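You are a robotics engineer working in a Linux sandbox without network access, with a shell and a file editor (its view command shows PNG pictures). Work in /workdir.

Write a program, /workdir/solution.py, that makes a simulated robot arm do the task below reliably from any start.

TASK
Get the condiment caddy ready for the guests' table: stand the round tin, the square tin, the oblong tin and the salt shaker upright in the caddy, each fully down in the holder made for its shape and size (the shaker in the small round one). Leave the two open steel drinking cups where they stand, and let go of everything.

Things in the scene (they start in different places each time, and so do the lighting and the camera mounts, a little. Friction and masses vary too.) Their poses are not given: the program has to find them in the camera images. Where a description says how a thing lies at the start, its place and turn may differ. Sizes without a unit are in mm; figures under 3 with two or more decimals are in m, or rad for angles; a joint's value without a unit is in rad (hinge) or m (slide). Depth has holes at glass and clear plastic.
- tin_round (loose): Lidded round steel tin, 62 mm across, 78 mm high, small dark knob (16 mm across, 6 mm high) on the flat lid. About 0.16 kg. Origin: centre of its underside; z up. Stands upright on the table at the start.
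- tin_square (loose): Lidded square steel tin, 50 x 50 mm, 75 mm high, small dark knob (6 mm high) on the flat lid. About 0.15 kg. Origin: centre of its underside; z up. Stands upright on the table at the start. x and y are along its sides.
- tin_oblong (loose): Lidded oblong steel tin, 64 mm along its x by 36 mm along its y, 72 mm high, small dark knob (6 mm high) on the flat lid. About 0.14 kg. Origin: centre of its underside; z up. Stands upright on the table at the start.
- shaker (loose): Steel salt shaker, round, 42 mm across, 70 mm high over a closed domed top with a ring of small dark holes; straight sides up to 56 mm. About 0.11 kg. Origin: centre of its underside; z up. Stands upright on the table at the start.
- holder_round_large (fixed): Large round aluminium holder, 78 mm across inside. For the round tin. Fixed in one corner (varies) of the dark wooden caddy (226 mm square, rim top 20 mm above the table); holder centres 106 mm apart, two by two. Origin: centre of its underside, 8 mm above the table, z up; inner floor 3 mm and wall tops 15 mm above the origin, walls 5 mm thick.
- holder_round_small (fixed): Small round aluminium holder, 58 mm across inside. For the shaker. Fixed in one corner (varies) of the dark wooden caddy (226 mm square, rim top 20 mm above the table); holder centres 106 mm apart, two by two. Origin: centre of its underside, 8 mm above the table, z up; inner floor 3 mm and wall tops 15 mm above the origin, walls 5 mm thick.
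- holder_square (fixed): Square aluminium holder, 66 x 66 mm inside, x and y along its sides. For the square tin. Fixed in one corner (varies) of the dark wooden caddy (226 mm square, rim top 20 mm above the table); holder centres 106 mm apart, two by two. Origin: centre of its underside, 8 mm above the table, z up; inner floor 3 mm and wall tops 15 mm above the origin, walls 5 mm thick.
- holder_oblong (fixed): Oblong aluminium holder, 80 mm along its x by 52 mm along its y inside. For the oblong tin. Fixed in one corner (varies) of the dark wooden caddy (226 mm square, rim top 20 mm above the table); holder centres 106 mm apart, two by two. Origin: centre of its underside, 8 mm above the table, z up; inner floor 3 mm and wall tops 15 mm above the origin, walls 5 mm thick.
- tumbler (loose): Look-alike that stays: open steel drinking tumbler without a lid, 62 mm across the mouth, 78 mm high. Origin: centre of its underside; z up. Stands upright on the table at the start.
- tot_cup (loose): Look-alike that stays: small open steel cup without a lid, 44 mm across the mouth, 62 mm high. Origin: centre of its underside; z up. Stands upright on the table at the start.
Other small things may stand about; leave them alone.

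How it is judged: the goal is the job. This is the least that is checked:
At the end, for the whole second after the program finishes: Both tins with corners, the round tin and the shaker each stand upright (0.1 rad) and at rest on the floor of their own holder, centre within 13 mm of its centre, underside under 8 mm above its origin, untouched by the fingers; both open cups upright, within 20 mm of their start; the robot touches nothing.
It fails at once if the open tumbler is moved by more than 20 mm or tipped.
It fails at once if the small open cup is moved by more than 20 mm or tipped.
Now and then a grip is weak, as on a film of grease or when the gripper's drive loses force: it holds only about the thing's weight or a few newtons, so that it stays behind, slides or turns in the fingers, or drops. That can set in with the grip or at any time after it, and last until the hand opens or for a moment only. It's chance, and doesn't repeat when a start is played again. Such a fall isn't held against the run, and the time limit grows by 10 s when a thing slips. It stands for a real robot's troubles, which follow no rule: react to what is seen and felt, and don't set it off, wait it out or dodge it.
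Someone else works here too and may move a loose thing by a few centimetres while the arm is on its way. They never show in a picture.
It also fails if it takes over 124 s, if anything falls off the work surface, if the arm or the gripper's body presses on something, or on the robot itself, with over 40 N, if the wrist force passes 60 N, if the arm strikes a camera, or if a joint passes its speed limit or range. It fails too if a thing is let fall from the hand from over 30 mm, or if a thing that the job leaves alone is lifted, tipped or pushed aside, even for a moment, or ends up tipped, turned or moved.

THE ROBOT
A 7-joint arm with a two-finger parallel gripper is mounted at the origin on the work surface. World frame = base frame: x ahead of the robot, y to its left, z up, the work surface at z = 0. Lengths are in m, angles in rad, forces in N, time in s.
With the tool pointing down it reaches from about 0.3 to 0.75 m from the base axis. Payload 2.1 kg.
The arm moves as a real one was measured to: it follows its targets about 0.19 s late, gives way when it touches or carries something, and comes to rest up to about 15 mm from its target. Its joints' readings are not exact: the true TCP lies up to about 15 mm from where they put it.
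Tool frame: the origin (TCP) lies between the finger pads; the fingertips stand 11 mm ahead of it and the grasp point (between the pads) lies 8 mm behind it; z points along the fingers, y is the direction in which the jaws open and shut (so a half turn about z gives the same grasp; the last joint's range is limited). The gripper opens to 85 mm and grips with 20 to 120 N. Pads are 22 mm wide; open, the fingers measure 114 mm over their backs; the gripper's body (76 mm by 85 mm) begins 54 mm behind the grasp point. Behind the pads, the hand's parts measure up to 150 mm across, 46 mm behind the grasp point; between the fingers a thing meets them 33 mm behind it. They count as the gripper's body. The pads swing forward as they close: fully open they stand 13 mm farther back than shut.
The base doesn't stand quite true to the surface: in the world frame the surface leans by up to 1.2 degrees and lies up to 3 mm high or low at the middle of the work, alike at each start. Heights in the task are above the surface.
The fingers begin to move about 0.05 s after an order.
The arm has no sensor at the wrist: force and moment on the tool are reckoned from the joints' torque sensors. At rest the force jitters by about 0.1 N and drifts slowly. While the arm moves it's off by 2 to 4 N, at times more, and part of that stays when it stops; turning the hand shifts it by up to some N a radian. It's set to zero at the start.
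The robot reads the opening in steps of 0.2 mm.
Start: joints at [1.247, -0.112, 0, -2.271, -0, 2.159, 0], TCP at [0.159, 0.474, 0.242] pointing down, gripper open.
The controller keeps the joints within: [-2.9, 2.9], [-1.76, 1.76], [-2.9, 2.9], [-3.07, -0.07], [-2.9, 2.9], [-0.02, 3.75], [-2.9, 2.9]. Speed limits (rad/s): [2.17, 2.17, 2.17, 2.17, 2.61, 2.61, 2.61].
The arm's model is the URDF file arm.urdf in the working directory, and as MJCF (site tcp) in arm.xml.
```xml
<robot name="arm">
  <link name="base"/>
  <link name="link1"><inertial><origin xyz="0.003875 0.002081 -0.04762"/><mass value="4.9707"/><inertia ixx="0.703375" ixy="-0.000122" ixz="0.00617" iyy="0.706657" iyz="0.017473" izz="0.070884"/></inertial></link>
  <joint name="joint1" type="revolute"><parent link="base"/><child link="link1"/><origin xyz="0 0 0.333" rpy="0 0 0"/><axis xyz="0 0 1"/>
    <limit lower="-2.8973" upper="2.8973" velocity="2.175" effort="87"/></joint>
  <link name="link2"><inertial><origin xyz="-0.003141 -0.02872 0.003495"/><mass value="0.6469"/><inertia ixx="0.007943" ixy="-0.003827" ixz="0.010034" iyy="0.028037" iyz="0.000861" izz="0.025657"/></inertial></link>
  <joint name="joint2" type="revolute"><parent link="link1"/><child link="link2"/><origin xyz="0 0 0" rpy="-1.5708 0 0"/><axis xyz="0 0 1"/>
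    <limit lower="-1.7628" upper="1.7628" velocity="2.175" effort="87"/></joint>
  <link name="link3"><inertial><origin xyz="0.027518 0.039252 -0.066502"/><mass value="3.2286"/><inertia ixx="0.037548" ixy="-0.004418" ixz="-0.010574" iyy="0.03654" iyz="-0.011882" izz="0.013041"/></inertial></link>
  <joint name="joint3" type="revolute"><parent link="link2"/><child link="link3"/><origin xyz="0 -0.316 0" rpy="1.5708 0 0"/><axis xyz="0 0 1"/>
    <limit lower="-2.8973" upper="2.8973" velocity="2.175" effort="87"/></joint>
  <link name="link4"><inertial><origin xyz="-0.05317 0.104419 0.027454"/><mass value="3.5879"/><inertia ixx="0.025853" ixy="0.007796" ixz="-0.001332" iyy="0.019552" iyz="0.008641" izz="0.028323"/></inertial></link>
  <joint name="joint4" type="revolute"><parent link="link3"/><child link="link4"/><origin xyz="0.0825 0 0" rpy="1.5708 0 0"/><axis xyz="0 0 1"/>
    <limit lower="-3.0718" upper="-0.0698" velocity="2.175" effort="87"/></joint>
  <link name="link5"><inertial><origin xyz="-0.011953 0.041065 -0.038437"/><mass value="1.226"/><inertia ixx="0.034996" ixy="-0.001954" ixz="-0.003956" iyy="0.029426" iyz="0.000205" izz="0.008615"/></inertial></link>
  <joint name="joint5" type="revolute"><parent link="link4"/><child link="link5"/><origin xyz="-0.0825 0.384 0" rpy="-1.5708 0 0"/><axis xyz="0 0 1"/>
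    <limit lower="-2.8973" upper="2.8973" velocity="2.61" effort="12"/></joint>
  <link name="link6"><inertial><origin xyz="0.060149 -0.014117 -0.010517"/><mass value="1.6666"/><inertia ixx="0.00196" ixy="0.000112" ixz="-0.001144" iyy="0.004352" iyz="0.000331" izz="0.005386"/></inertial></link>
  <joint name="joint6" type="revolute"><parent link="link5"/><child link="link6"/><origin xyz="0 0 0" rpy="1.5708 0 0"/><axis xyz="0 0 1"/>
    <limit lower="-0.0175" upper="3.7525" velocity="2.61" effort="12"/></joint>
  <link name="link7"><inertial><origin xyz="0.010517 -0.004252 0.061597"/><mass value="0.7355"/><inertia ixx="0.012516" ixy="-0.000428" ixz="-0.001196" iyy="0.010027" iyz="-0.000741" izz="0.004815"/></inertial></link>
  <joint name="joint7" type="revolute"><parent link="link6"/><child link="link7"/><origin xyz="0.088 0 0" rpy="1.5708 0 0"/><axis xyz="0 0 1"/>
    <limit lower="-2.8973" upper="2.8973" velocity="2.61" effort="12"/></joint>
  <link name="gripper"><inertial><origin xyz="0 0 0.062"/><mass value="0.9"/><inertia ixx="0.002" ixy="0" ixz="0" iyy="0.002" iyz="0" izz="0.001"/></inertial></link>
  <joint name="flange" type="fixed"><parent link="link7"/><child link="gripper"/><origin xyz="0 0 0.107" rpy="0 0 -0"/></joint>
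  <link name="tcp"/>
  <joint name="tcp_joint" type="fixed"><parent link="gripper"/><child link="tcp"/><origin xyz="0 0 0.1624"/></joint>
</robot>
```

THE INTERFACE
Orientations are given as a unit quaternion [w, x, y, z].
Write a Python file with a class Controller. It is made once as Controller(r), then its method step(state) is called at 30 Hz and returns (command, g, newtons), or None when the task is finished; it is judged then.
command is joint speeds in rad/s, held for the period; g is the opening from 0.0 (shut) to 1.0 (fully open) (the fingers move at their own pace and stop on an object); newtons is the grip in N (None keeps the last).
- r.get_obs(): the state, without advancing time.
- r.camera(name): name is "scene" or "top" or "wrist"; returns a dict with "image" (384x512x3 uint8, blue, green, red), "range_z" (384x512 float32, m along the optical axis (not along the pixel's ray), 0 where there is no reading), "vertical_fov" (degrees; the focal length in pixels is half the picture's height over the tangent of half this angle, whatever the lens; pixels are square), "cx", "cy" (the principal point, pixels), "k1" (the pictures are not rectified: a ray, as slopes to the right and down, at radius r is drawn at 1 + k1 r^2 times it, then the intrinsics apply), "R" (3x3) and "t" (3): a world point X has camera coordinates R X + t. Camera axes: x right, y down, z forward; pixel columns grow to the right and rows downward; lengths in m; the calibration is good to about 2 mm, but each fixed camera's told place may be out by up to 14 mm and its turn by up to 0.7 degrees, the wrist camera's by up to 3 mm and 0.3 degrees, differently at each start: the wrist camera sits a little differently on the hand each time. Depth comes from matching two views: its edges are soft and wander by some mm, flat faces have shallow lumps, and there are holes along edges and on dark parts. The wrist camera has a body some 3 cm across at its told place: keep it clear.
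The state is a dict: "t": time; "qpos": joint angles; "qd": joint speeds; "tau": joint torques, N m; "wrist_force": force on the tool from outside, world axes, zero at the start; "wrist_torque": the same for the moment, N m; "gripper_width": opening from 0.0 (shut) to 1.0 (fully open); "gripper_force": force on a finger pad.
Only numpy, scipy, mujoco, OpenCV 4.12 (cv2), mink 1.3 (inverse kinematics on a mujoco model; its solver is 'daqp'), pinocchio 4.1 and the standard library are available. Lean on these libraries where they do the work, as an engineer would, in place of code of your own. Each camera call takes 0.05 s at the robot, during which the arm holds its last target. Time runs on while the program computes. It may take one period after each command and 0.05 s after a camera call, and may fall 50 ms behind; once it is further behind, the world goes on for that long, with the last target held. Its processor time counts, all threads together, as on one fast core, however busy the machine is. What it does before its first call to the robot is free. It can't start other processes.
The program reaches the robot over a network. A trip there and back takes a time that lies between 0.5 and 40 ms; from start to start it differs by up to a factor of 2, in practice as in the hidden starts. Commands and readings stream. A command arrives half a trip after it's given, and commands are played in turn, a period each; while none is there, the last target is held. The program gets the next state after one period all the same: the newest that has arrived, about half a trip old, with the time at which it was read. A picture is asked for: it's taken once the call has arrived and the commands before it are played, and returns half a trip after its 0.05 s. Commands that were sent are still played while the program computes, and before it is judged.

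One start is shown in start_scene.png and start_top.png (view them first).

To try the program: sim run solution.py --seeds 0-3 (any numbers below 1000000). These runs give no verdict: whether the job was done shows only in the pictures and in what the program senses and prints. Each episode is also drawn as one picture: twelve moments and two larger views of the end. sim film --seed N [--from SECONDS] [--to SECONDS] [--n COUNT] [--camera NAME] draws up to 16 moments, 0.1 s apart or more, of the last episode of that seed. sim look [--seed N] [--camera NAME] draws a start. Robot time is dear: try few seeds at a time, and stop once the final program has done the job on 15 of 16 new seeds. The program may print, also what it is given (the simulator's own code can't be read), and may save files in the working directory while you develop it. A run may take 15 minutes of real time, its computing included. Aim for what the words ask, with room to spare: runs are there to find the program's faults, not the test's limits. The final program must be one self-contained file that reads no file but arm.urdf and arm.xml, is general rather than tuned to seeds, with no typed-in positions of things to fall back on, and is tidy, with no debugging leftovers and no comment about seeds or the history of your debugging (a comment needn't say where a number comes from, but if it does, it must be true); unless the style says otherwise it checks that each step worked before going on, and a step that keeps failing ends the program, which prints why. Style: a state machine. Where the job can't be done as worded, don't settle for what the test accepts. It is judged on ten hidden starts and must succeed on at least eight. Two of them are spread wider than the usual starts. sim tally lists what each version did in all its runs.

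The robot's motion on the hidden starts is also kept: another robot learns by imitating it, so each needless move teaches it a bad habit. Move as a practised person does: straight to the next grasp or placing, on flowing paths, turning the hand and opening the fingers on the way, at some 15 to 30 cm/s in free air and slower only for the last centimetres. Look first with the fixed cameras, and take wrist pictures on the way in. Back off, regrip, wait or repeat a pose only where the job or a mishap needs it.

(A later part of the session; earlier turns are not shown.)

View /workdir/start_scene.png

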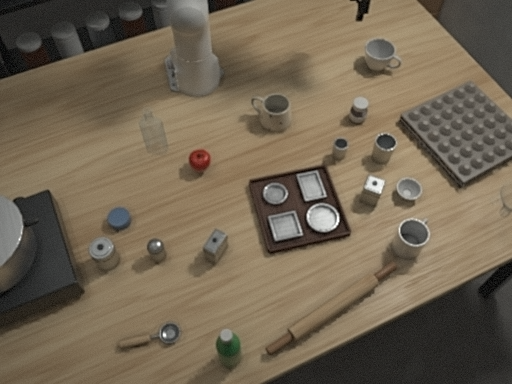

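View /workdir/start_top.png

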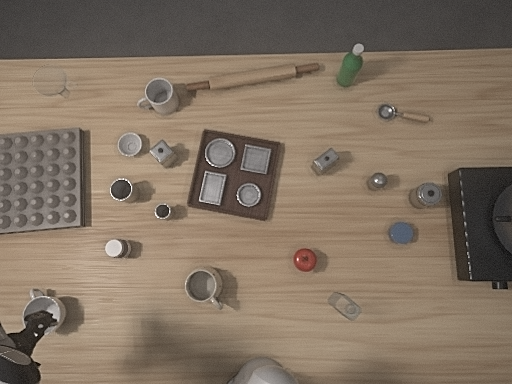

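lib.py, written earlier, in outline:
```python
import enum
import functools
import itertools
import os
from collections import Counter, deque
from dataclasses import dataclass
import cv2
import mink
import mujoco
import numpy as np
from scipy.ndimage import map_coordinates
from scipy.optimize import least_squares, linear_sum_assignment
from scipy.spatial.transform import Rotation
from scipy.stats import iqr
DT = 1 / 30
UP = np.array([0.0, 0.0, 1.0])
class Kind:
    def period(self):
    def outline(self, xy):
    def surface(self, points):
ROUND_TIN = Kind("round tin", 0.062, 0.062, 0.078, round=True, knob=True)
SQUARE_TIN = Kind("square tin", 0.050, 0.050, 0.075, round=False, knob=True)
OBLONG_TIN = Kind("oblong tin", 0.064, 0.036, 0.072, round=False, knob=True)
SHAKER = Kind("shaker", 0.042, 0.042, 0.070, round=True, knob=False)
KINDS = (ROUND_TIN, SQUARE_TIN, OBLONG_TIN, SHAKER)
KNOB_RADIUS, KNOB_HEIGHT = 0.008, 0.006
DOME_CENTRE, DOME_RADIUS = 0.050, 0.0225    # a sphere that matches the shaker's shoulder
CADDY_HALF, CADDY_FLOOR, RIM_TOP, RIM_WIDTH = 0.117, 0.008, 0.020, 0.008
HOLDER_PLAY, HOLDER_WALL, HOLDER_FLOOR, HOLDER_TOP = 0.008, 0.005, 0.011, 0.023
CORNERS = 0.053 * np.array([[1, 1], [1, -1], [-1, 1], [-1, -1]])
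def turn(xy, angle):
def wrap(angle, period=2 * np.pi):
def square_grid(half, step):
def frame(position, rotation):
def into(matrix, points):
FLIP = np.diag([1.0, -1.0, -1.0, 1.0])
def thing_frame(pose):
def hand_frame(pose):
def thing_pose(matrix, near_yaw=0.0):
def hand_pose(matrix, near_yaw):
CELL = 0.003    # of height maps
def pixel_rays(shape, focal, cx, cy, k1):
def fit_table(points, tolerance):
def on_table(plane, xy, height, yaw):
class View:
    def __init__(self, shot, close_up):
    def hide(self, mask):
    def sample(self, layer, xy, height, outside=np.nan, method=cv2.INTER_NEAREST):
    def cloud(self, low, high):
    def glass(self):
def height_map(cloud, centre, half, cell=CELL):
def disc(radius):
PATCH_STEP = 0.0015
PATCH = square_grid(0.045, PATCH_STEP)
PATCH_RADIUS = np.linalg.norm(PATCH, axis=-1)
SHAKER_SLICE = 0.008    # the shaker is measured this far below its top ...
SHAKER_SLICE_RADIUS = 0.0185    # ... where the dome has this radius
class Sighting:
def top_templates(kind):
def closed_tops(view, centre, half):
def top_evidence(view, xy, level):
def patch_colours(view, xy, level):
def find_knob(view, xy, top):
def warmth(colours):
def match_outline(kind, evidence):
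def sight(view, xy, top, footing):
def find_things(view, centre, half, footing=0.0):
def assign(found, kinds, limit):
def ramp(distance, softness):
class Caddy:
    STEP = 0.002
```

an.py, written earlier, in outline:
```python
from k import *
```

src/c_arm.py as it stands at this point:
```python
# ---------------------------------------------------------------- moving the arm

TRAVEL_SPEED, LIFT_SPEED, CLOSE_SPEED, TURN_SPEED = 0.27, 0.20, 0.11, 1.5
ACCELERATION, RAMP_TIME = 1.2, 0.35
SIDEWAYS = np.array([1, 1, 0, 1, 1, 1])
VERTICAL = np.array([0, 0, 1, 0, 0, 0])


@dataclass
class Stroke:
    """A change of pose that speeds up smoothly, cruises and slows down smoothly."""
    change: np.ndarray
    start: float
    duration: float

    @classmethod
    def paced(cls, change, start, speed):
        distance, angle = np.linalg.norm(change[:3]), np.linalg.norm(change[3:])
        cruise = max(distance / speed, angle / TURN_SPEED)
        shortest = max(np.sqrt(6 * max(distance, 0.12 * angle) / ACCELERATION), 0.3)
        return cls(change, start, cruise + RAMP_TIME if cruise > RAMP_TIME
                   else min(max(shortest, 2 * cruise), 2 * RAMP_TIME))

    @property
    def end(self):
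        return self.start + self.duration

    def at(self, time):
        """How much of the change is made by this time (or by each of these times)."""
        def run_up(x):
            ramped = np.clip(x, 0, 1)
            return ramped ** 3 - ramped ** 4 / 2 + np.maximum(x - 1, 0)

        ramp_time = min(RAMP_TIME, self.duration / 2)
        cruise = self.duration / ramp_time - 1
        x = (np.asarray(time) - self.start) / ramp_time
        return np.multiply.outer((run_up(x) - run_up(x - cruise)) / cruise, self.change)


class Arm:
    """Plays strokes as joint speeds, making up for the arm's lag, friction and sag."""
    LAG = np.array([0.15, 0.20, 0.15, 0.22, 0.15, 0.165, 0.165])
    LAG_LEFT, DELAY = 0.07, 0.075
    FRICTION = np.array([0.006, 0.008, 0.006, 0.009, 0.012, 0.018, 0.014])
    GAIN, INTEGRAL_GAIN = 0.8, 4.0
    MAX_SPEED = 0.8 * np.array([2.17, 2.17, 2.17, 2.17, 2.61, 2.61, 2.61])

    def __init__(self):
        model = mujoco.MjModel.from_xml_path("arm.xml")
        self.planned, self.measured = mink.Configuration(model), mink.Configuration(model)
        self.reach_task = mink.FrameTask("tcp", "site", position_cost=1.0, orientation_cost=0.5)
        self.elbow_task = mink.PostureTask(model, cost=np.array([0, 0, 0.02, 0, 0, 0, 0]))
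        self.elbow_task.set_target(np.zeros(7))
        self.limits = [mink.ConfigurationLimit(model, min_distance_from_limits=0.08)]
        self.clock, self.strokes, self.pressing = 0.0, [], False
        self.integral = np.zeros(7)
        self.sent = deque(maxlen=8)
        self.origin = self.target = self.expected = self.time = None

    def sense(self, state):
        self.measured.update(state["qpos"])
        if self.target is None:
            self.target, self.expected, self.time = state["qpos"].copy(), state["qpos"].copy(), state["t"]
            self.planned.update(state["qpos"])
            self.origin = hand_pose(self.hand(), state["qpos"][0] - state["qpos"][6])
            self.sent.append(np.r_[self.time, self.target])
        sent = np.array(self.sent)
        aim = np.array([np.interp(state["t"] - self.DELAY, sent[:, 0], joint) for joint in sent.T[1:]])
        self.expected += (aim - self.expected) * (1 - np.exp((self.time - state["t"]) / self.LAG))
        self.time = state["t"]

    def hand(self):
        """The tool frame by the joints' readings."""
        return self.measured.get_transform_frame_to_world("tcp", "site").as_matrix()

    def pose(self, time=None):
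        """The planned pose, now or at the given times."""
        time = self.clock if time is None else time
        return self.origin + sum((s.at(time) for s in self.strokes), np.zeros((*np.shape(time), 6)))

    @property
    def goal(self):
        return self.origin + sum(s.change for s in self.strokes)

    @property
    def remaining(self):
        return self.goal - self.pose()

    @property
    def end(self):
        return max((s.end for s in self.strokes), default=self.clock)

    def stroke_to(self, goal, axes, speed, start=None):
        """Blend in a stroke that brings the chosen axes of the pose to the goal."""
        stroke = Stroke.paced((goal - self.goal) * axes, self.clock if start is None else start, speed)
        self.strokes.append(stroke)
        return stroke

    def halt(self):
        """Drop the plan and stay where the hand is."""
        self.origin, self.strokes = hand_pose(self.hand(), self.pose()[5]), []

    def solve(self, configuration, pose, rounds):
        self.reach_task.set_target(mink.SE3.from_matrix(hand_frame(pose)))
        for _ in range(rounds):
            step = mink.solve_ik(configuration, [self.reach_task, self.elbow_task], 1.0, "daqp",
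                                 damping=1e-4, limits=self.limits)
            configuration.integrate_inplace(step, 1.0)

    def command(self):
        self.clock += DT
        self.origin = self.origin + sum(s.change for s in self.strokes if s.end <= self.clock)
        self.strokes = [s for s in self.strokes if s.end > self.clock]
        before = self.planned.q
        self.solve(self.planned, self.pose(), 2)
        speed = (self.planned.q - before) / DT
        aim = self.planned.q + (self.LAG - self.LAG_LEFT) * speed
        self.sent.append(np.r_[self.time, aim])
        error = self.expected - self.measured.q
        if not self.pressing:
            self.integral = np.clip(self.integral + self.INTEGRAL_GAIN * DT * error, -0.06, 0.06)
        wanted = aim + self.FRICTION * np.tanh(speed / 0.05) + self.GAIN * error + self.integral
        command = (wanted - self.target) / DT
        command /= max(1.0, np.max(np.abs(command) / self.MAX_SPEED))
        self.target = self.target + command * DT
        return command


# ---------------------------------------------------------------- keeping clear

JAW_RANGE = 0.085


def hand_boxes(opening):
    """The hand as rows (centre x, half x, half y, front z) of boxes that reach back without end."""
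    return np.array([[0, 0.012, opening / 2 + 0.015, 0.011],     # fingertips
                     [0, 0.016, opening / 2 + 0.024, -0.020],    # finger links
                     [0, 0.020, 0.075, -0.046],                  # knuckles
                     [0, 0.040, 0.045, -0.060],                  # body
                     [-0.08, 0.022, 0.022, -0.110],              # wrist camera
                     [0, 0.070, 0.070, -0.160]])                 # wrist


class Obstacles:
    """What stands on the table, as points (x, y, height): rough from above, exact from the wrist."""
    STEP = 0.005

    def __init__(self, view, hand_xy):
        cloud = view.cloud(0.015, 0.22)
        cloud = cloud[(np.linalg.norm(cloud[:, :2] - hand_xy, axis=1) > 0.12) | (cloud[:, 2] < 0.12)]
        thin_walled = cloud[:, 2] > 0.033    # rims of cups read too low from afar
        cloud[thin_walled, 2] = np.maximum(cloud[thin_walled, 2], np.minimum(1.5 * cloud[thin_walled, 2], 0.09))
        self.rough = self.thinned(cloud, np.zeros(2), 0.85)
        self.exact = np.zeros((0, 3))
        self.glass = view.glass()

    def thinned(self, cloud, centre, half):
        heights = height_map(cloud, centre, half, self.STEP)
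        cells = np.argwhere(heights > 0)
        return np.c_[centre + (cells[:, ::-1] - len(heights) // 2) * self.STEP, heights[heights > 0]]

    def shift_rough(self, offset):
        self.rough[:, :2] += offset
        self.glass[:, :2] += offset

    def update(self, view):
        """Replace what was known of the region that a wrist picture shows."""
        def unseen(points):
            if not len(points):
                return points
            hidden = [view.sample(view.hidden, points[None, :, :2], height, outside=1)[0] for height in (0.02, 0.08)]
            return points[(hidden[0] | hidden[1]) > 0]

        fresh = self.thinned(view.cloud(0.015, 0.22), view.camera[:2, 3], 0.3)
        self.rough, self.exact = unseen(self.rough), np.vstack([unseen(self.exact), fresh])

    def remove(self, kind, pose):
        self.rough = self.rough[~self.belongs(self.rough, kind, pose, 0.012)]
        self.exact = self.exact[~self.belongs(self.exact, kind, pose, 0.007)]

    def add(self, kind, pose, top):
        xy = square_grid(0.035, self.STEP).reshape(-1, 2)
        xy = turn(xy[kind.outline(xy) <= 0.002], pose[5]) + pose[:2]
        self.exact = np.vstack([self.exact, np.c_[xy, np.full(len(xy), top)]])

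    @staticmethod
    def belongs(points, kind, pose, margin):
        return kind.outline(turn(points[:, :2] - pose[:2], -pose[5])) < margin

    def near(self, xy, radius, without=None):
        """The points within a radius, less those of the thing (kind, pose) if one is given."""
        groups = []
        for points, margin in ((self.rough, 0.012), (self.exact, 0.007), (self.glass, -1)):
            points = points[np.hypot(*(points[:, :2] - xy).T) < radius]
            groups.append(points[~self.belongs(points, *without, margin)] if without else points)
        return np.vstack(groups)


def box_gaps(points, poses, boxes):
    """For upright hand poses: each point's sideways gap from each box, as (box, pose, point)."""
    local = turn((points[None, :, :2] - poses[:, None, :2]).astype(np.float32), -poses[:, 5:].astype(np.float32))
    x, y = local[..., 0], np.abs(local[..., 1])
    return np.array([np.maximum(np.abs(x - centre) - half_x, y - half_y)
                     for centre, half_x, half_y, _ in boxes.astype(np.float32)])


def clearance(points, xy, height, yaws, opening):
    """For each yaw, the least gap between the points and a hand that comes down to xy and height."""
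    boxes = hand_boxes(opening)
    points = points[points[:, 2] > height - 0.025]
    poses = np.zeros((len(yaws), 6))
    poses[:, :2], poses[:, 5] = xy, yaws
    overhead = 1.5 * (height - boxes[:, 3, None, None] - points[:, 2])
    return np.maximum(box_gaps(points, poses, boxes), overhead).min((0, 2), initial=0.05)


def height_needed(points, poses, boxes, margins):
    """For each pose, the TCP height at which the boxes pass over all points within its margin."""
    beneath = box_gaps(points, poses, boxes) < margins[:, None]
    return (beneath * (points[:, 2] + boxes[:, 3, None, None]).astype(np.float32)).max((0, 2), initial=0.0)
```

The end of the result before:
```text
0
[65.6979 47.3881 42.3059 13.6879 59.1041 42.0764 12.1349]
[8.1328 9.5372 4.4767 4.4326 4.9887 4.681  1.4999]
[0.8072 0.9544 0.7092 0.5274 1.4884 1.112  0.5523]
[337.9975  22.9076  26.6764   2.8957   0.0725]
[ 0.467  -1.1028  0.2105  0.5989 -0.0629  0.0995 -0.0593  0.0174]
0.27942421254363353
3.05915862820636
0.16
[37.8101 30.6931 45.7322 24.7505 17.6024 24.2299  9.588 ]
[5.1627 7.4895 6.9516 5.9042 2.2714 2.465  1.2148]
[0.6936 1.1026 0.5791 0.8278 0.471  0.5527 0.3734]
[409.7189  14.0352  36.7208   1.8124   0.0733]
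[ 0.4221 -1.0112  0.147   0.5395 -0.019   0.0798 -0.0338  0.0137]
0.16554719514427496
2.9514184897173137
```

```bash
cd /workdir; python - <<'E'
s=open('src/c_arm.py').read()
a=s.index('class Arm:'); b=s.index('    def hand(self):')
s=s[:a]+'''class Arm:
    """Plays strokes as joint speeds, making up for the arm's uneven lag, friction and sag.

    The arm acts like springs and dampers, in its joints and at its flange, that pull it towards a
    delayed target. The figures below were fitted to its logged motion.
    """
    JOINT_SPRING = np.diag([38.0, 31, 46, 25, 25, 24, 9.6])
    JOINT_DAMPER = np.diag([5.2, 7.5, 6.5, 5.9, 2.6, 2.5, 1.2])
    FLANGE_SPRING, FLANGE_DAMPER = np.repeat([410.0, 14], 3), np.repeat([37.0, 1.8], 3)
    FRICTION = np.array([0.6, 0.9, 0.5, 0.7, 0.45, 0.5, 0.33])
    DELAY = 0.085
    LAG = 0.13          # beyond the delay, made the same in every direction
    SETTLING = 0.30     # time constant of the estimate of unexplained torques
    MAX_SPEED = 0.8 * np.array([2.17, 2.17, 2.17, 2.17, 2.61, 2.61, 2.61])

    def __init__(self):
        self.model = mujoco.MjModel.from_xml_path("arm.xml")
        self.planned, self.measured = mink.Configuration(self.model), mink.Configuration(self.model)
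        self.reach_task = mink.FrameTask("tcp", "site", position_cost=1.0, orientation_cost=0.5)
        self.elbow_task = mink.PostureTask(self.model, cost=np.array([0, 0, 0.02, 0, 0, 0, 0]))
        self.elbow_task.set_target(np.zeros(7))
        self.limits = [mink.ConfigurationLimit(self.model, min_distance_from_limits=0.08)]
        self.clock, self.strokes = 0.0, []
        self.touching = False       # while true, contact isn't mistaken for sag
        self.drag = np.zeros(7)     # torques that the model doesn't explain
        self.push_through = np.zeros(7)     # the part of the target that overcomes friction
        self.sent = deque(maxlen=12)
        self.origin = self.target = self.last = self.spring = self.damper = None

    def sense(self, state):
        self.measured.update(state["qpos"])
        jacobian = self.measured.get_frame_jacobian("gripper", "body")
        self.spring = self.JOINT_SPRING + jacobian.T * self.FLANGE_SPRING @ jacobian
        self.damper = self.JOINT_DAMPER + jacobian.T * self.FLANGE_DAMPER @ jacobian
        if self.last is None:
            self.last, self.target = state, state["qpos"].copy()
            self.planned.update(state["qpos"])
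            self.origin = hand_pose(self.hand(), state["qpos"][0] - state["qpos"][6])
        period = state["t"] - self.last["t"]
        if period > 1.5 * DT:
            self.sent.append(np.r_[state["t"] - DT, self.sent[-1][1:]])
        self.sent.append(np.r_[state["t"], self.target - self.push_through])
        if not self.touching:
            self.observe_drag(state, period)
        self.last = state

    def observe_drag(self, state, period):
        sent = np.array(self.sent)
        times = state["t"] - self.DELAY - period * np.array([0.125, 0.375, 0.625, 0.875])
        target = np.array([np.interp(times, sent[:, 0], joint).mean() for joint in sent.T[1:]])
        q, before = state["qpos"], self.last["qpos"]
        impulse = (period * self.spring @ (target - (q + before) / 2) - self.damper @ (q - before)
                   - self.measured.get_inertia_matrix() @ (state["qd"] - self.last["qd"]))
        self.drag = np.clip(self.drag + (impulse - period * self.drag) / (self.SETTLING + period), -4, 4)

'''+s[b:]
a=s.index('    def command(self):'); b=s.index('# ---------------------------------------------------------------- keeping')
s=s[:a]+'''    def command(self):
        self.clock += DT
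        self.origin = self.origin + sum(s.change for s in self.strokes if s.end <= self.clock)
        self.strokes = [s for s in self.strokes if s.end > self.clock]
        before = self.planned.q
        self.solve(self.planned, self.pose(), 2)
        speed = (self.planned.q - before) / DT
        friction = np.linalg.solve(self.spring, self.FRICTION * np.tanh(speed / 0.03))
        self.push_through += 0.35 * (friction - self.push_through)
        lead = np.linalg.solve(self.spring, self.damper @ speed + self.drag) - self.LAG * speed
        command = (self.planned.q + lead + self.push_through - self.target) / DT
        command /= max(1.0, np.max(np.abs(command) / self.MAX_SPEED))
        self.target = self.target + command * DT
        return command


'''+s[b:]
open('src/c_arm.py','w').write(s)
E
cat src/a_head.py src/b_see.py src/c_arm.py src/d_job.py > lib.py
cat > sur.py <<'E'
from lib import *
import an
X=np.load('plant0.16.npy'); X[4]=30; X[11]=3
def simulate(params,trip=0.,seed=0,fr=1.):
    for k,v in params.items(): setattr(Arm,k,v)
    m=mujoco.MjModel.from_xml_path('arm.xml'); m.opt.timestep=1/600; m.opt.gravity[:]=0; m.dof_frictionloss[:]=X[14:21]*fr; m.dof_solimp[:,:2]=.999; m.dof_solref[:,0]=.004; d=mujoco.MjData(m); d.qpos[:]=[1.247,-.112,0,-2.271,0,2.159,0]
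    arm=Arm(); tg=deque([d.qpos.copy()]*int((X[25]+X[33]+trip)*600)); cur=d.qpos.copy(); log=[]; J=np.zeros((6,7)); Kx=np.repeat(X[21:23],3); Dx=np.repeat(X[23:25],3); rng=np.random.default_rng(seed); load=[0]
    def adv(v,n):
        nonlocal cur
        for _ in range(n):
            cur=cur+v/600; tg.append(cur); e=tg.popleft()-d.qpos; mujoco.mj_jacBody(m,d,J[:3],J[3:],m.nbody-1)
            d.qfrc_applied[:]=X[:7]*e-X[7:14]*d.qvel+J.T@(Kx*(J@e)-Dx*(J@d.qvel))-J[2]*load[0]; mujoco.mj_step(m,d)
    E=[]
    def prog():
        for i in range(6):
            a=rng.uniform(-.7,.7); r=rng.uniform(.42,.68); g=np.r_[r*np.cos(a),r*np.sin(a),.16,0,0,a+rng.uniform(-1,1)]
            arm.stroke_to(g,VERTICAL,LIFT_SPEED); arm.stroke_to(g,SIDEWAYS,TRAVEL_SPEED,arm.clock+.35)
            while np.linalg.norm(arm.remaining[:2])>.04 : yield
            adv(0,55); g[:2]+=rng.normal(0,.01,2); arm.stroke_to(g,SIDEWAYS,LIFT_SPEED); h=arm.stroke_to(.11,VERTICAL,LIFT_SPEED,arm.clock+.15)
            while arm.clock<h.end-.25: yield
            adv(0,55); g[:2]+=rng.normal(0,.002,2); arm.stroke_to(g,SIDEWAYS,LIFT_SPEED); h=arm.stroke_to(.055,VERTICAL,CLOSE_SPEED); e=[]
            while arm.hand()[2,3]>.095: yield
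            w=0
            while arm.clock<h.end+.2: w=max(w,np.linalg.norm((arm.hand()[:3,3]-arm.goal[:3])[:2])); yield
            er=arm.hand()[:3,3]-arm.goal[:3]; e=[w,np.linalg.norm(er[:2]),abs(er[2])]
            for _ in range(10): yield
            E.append(e+[np.linalg.norm(arm.hand()[:3,3]-arm.goal[:3])]); load[0]=1.5-load[0]
    P=prog()
    while True:
        st=dict(t=d.time,qpos=d.qpos.copy(),qd=d.qvel+rng.normal(0,.001,7)); arm.sense(st)
        if next(P,1): break
        v=arm.command(); log.append((st['t'],arm.hand()[:3,3],arm.pose(),v,arm.drag.copy())); adv(v,20)
    return np.array(E)*1e3,log
if __name__=='__main__':
  for p in [dict(LAG=l,SETTLING=s) for l in (.1,.13,.16) for s in (.15,.3,.6,100)]:
    E=np.vstack([simulate(p,tr,sd,fr)[0] for tr,sd,fr in ((0,0,1),(.015,1,1.3),(-.015,2,.7))]); print(p,E.mean(0).round(1),E.max(0).round(1))
  E,log=simulate(dict(LAG=.13,SETTLING=.3)); t,p,ref,v,dr=map(np.array,zip(*log))
  cv2.imwrite('a.png',an.plot([('z',t,np.c_[p[:,2],ref[:,2]]),('sp',t,np.linalg.norm(np.gradient(p,t,axis=0),axis=1)),('v',t,v),('drag',t,dr)]))
E
python sur.py
```

View /workdir/a.png

```text
{'LAG': 0.1, 'SETTLING': 0.15} [5.5 1.4 1.9 2. ] [42.6  3.8  3.5  3.8]
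{'LAG': 0.1, 'SETTLING': 0.3} [6.  1.4 1.8 2.1] [43.2  4.4  3.5  3.6]
{'LAG': 0.1, 'SETTLING': 0.6} [6.3 1.8 1.8 2.3] [42.5  5.7  3.2  4.2]
{'LAG': 0.1, 'SETTLING': 100} [5.9 2.  2.5 3.4] [41.5  5.7  5.5  6. ]
{'LAG': 0.13, 'SETTLING': 0.15} [5.7 1.8 1.4 1.4] [43.   3.8  3.   3. ]
{'LAG': 0.13, 'SETTLING': 0.3} [6.1 1.6 1.4 1.7] [43.2  4.5  3.1  3.5]
{'LAG': 0.13, 'SETTLING': 0.6} [6.3 1.9 1.3 2.1] [42.2  5.5  2.6  4.1]
{'LAG': 0.13, 'SETTLING': 100} [5.9 2.1 2.1 3.2] [41.6  5.3  5.   5.4]
{'LAG': 0.16, 'SETTLING': 0.15} [5.8 2.2 1.3 1.3] [42.9  4.3  2.9  2.8]
{'LAG': 0.16, 'SETTLING': 0.3} [6.2 1.9 1.4 1.7] [43.2  4.5  3.8  3.9]
{'LAG': 0.16, 'SETTLING': 0.6} [6.4 2.1 1.1 2.1] [41.6  4.9  3.3  4.7]
{'LAG': 0.16, 'SETTLING': 100} [6.1 2.3 1.9 3.2] [41.5  5.5  4.6  5.6]
```

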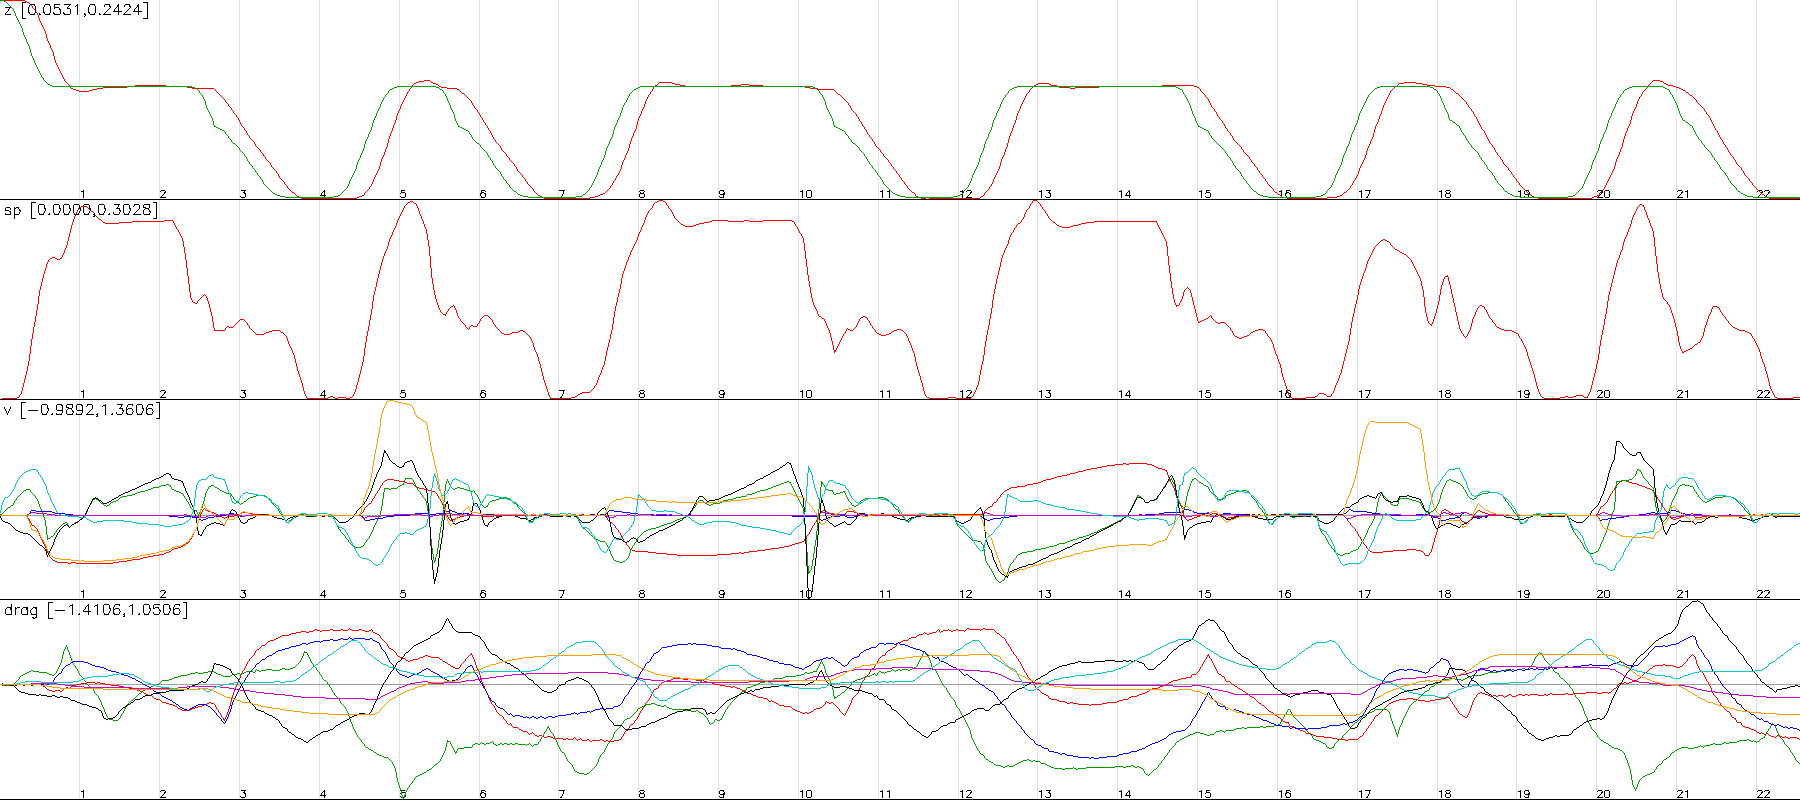

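```bash
cd /workdir; cat > ob.py <<'E'
from lib import *
import pickle,sys,k as K,v as V
log,pics=pickle.load(open(f'data/run{sys.argv[1]}.pkl','rb')); sel=list(map(int,sys.argv[2].split(',')))
mount=np.linalg.inv(frame(*K.fk(log[0]['qpos'])))@View(pics[1][3],True).camera
class R:
    def camera(s,n): return s.p
r=R(); c=Controller(r); c.mount=mount; rows=[]
for j in sel:
    n,i,st,r.p,c.held,kind=pics[j]; print(j,n,st,kind,log[i]['t']); v=c.look()
    H=height_map(v.cloud(.015,.22),v.hand[:2,3],.191,.001*1)[:383,:383]; H=cv2.dilate(H,np.ones((3,3)))
    im=cv2.applyColorMap(np.clip(H/.12*255,0,255).astype('u1'),cv2.COLORMAP_TURBO); im=cv2.resize(im,(384,384))
    h=cv2.applyColorMap(np.clip((v.in_hand[...,2]+.06)/.2*255,0,255).astype('u1'),cv2.COLORMAP_TURBO); h[~v.valid]=0; h[v.hidden>0]=h[v.hidden>0]//4*3
    rows.append(np.hstack([v.image,h,im]))
cv2.imwrite('a.png',np.vstack(rows))
E
python ob.py 0 3,4,5,10,15
```

View /workdir/a.png

```text
3 wrist GRASP round tin 1.9917
4 wrist CARRY round tin 5.35
5 wrist LOWER round tin 5.65
10 wrist CARRY shaker 13.65
15 wrist LOWER square tin 20.9417
```

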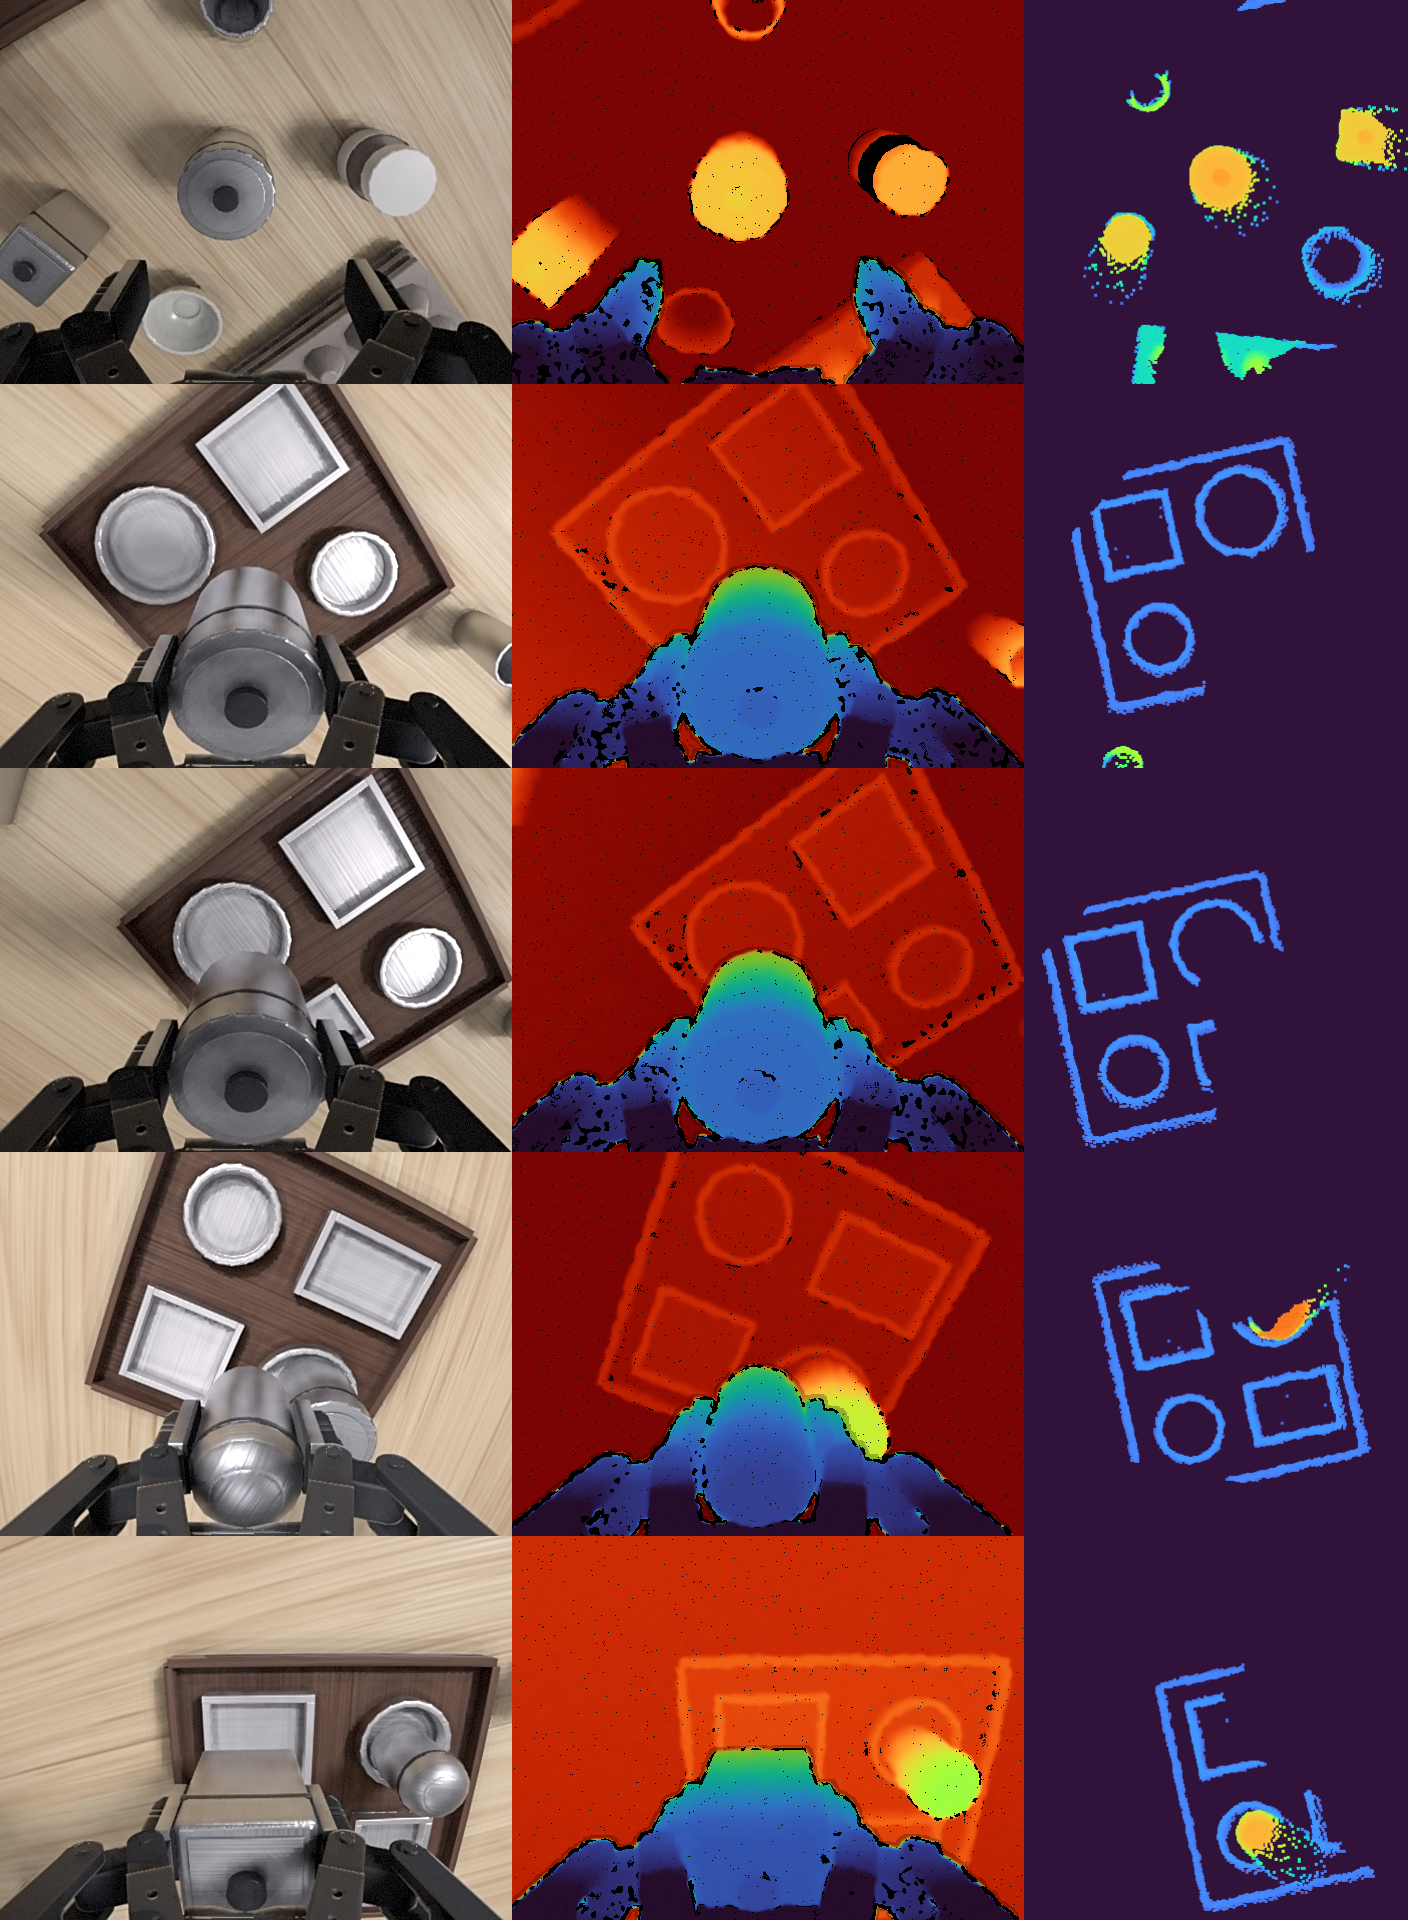

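```bash
cd /workdir; cat > cal.py <<'E'
from lib import *
import pickle,k as K
for i in range(12):
    D=pickle.load(open(f'data/s{i}.pkl','rb')); v=View(D['wrist'],True); L=into(frame(*K.fk(D['st']['qpos'])),v.points[v.valid])
    P=L[(L[:,2]>-.03)&(L[:,2]<-.008)&(abs(L[:,0])<.007)&(abs(L[:,1])<.052)]; a,b=P[P[:,1]>0],P[P[:,1]<0]
    print(i,len(a),len(b),np.round([(np.median(a[:,1])+np.median(b[:,1]))*500,(np.median(a[:,1])-np.median(b[:,1]))*1000],2))
log,pics=pickle.load(open('data/run0.pkl','rb'))
for l in log:
    if 25.4<l['t']<26.8: print(round(l['t'],2),round(l['gripper_width']*85,1),round(l['gripper_force']),l['wrist_force'].round(),K.fk(l['qpos'])[0])
E
python cal.py; sim film --seed 0 --from 24 --to 27 --n 12 --camera wrist
```

```text
0 686 507 [-0.9  85.26]
1 544 654 [ 2.21 85.79]
2 678 669 [-0.06 85.8 ]
3 487 592 [-0.07 84.93]
4 708 487 [ 0.32 84.6 ]
5 697 443 [-0.44 85.81]
6 696 504 [-0.76 85.57]
7 575 536 [ 0.93 85.74]
8 609 489 [ 1.2  84.98]
9 659 624 [-0.92 85.73]
10 592 625 [ 1.99 85.84]
11 736 588 [-0.72 85.78]
25.43 84.9 0 [-1. -6. -0.] [ 0.5637 -0.2129  0.0509]
25.47 84.9 0 [-0. -8. -0.] [ 0.5645 -0.2132  0.0543]
25.5 84.9 0 [-1. -7.  1.] [ 0.5647 -0.2133  0.0572]
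25.53 84.9 0 [-1. -8.  1.] [ 0.5645 -0.2133  0.0594]
25.57 84.9 0 [ 0. -8. -1.] [ 0.5641 -0.2132  0.0607]
25.6 84.9 0 [ 2. -8. -0.] [ 0.5636 -0.213   0.0611]
25.63 81.6 0 [ 1. -8. -0.] [ 0.5629 -0.2128  0.0607]
25.67 77.2 0 [ 2. -8.  0.] [ 0.5617 -0.2123  0.0596]
25.7 72.9 3 [ 1. -7.  4.] [ 0.5602 -0.2117  0.058 ]
25.73 68.4 1 [ 2. -6.  3.] [ 0.5587 -0.2112  0.0563]
25.77 64.8 65 [-2. -7.  5.] [ 0.5583 -0.2111  0.0562]
25.8 64.8 65 [ 0. -7.  1.] [ 0.5586 -0.2112  0.0572]
25.83 64.8 65 [ 1. -7.  0.] [ 0.5582 -0.211   0.0565]
25.87 64.8 66 [-2. -6.  5.] [ 0.5581 -0.2109  0.0563]
25.9 64.8 66 [-2. -6.  7.] [ 0.5581 -0.2109  0.0563]
25.93 63.6 7 [ 4. -7. -0.] [ 0.5581 -0.2109  0.0563]
25.97 62.6 66 [ 1. -9.  7.] [ 0.5578 -0.2108  0.0557]
26.0 62.8 57 [ 3. -8.  4.] [ 0.5577 -0.2107  0.0554]
26.03 63.6 17 [ 2. -7.  3.] [ 0.5575 -0.2107  0.0551]
26.07 63.6 6 [ 1. -7.  2.] [ 0.5574 -0.2106  0.0549]
26.1 63.6 4 [ 1. -7.  1.] [ 0.5574 -0.2106  0.0548]
26.13 63.6 4 [ 1. -7. -0.] [ 0.5575 -0.2106  0.0551]
26.17 63.6 3 [ 0. -7. -2.] [ 0.5575 -0.2107  0.0559]
26.2 63.6 3 [-1. -9. -5.] [ 0.5577 -0.2108  0.0579]
26.23 63.6 3 [-1. -6. -5.] [ 0.5579 -0.2109  0.0614]
26.27 63.6 2 [-1. -7. -7.] [ 0.5585 -0.2112  0.0667]
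26.3 63.6 2 [-0. -8. -6.] [ 0.5593 -0.2116  0.074 ]
26.33 63.1 0 [-0. -7. -4.] [ 0.5604 -0.212   0.0831]
26.37 58.3 0 [-0. -9. -2.] [ 0.5614 -0.2119  0.0937]
26.4 53.3 0 [-1. -9. -2.] [ 0.5621 -0.211   0.1052]
26.43 48.2 0 [  0. -11.  -2.] [ 0.5621 -0.2089  0.1169]
26.47 43.2 0 [  1. -10.  -0.] [ 0.5618 -0.2054  0.1284]
26.5 46.8 0 [-2. -8.  2.] [ 0.5614 -0.2004  0.1392]
26.53 51.3 0 [-1. -6.  3.] [ 0.5615 -0.195   0.1483]
26.57 56.4 0 [ 1. -5.  5.] [ 0.5624 -0.1906  0.1541]
26.6 61.2 0 [-1. -6.  4.] [ 0.5625 -0.1881  0.1555]
26.63 66.0 0 [ 0. -4.  5.] [ 0.562  -0.1879  0.1525]
26.67 70.5 0 [ 1. -3.  3.] [ 0.5609 -0.1899  0.1462]
26.7 75.1 0 [-1. -4.  2.] [ 0.5594 -0.1936  0.1377]
26.73 79.4 0 [ 2. -6. -1.] [ 0.5575 -0.1988  0.1281]
26.77 83.7 0 [-1. -6. -1.] [ 0.5551 -0.2049  0.1188]
picture: /workdir/pics/part_0_0.png
```

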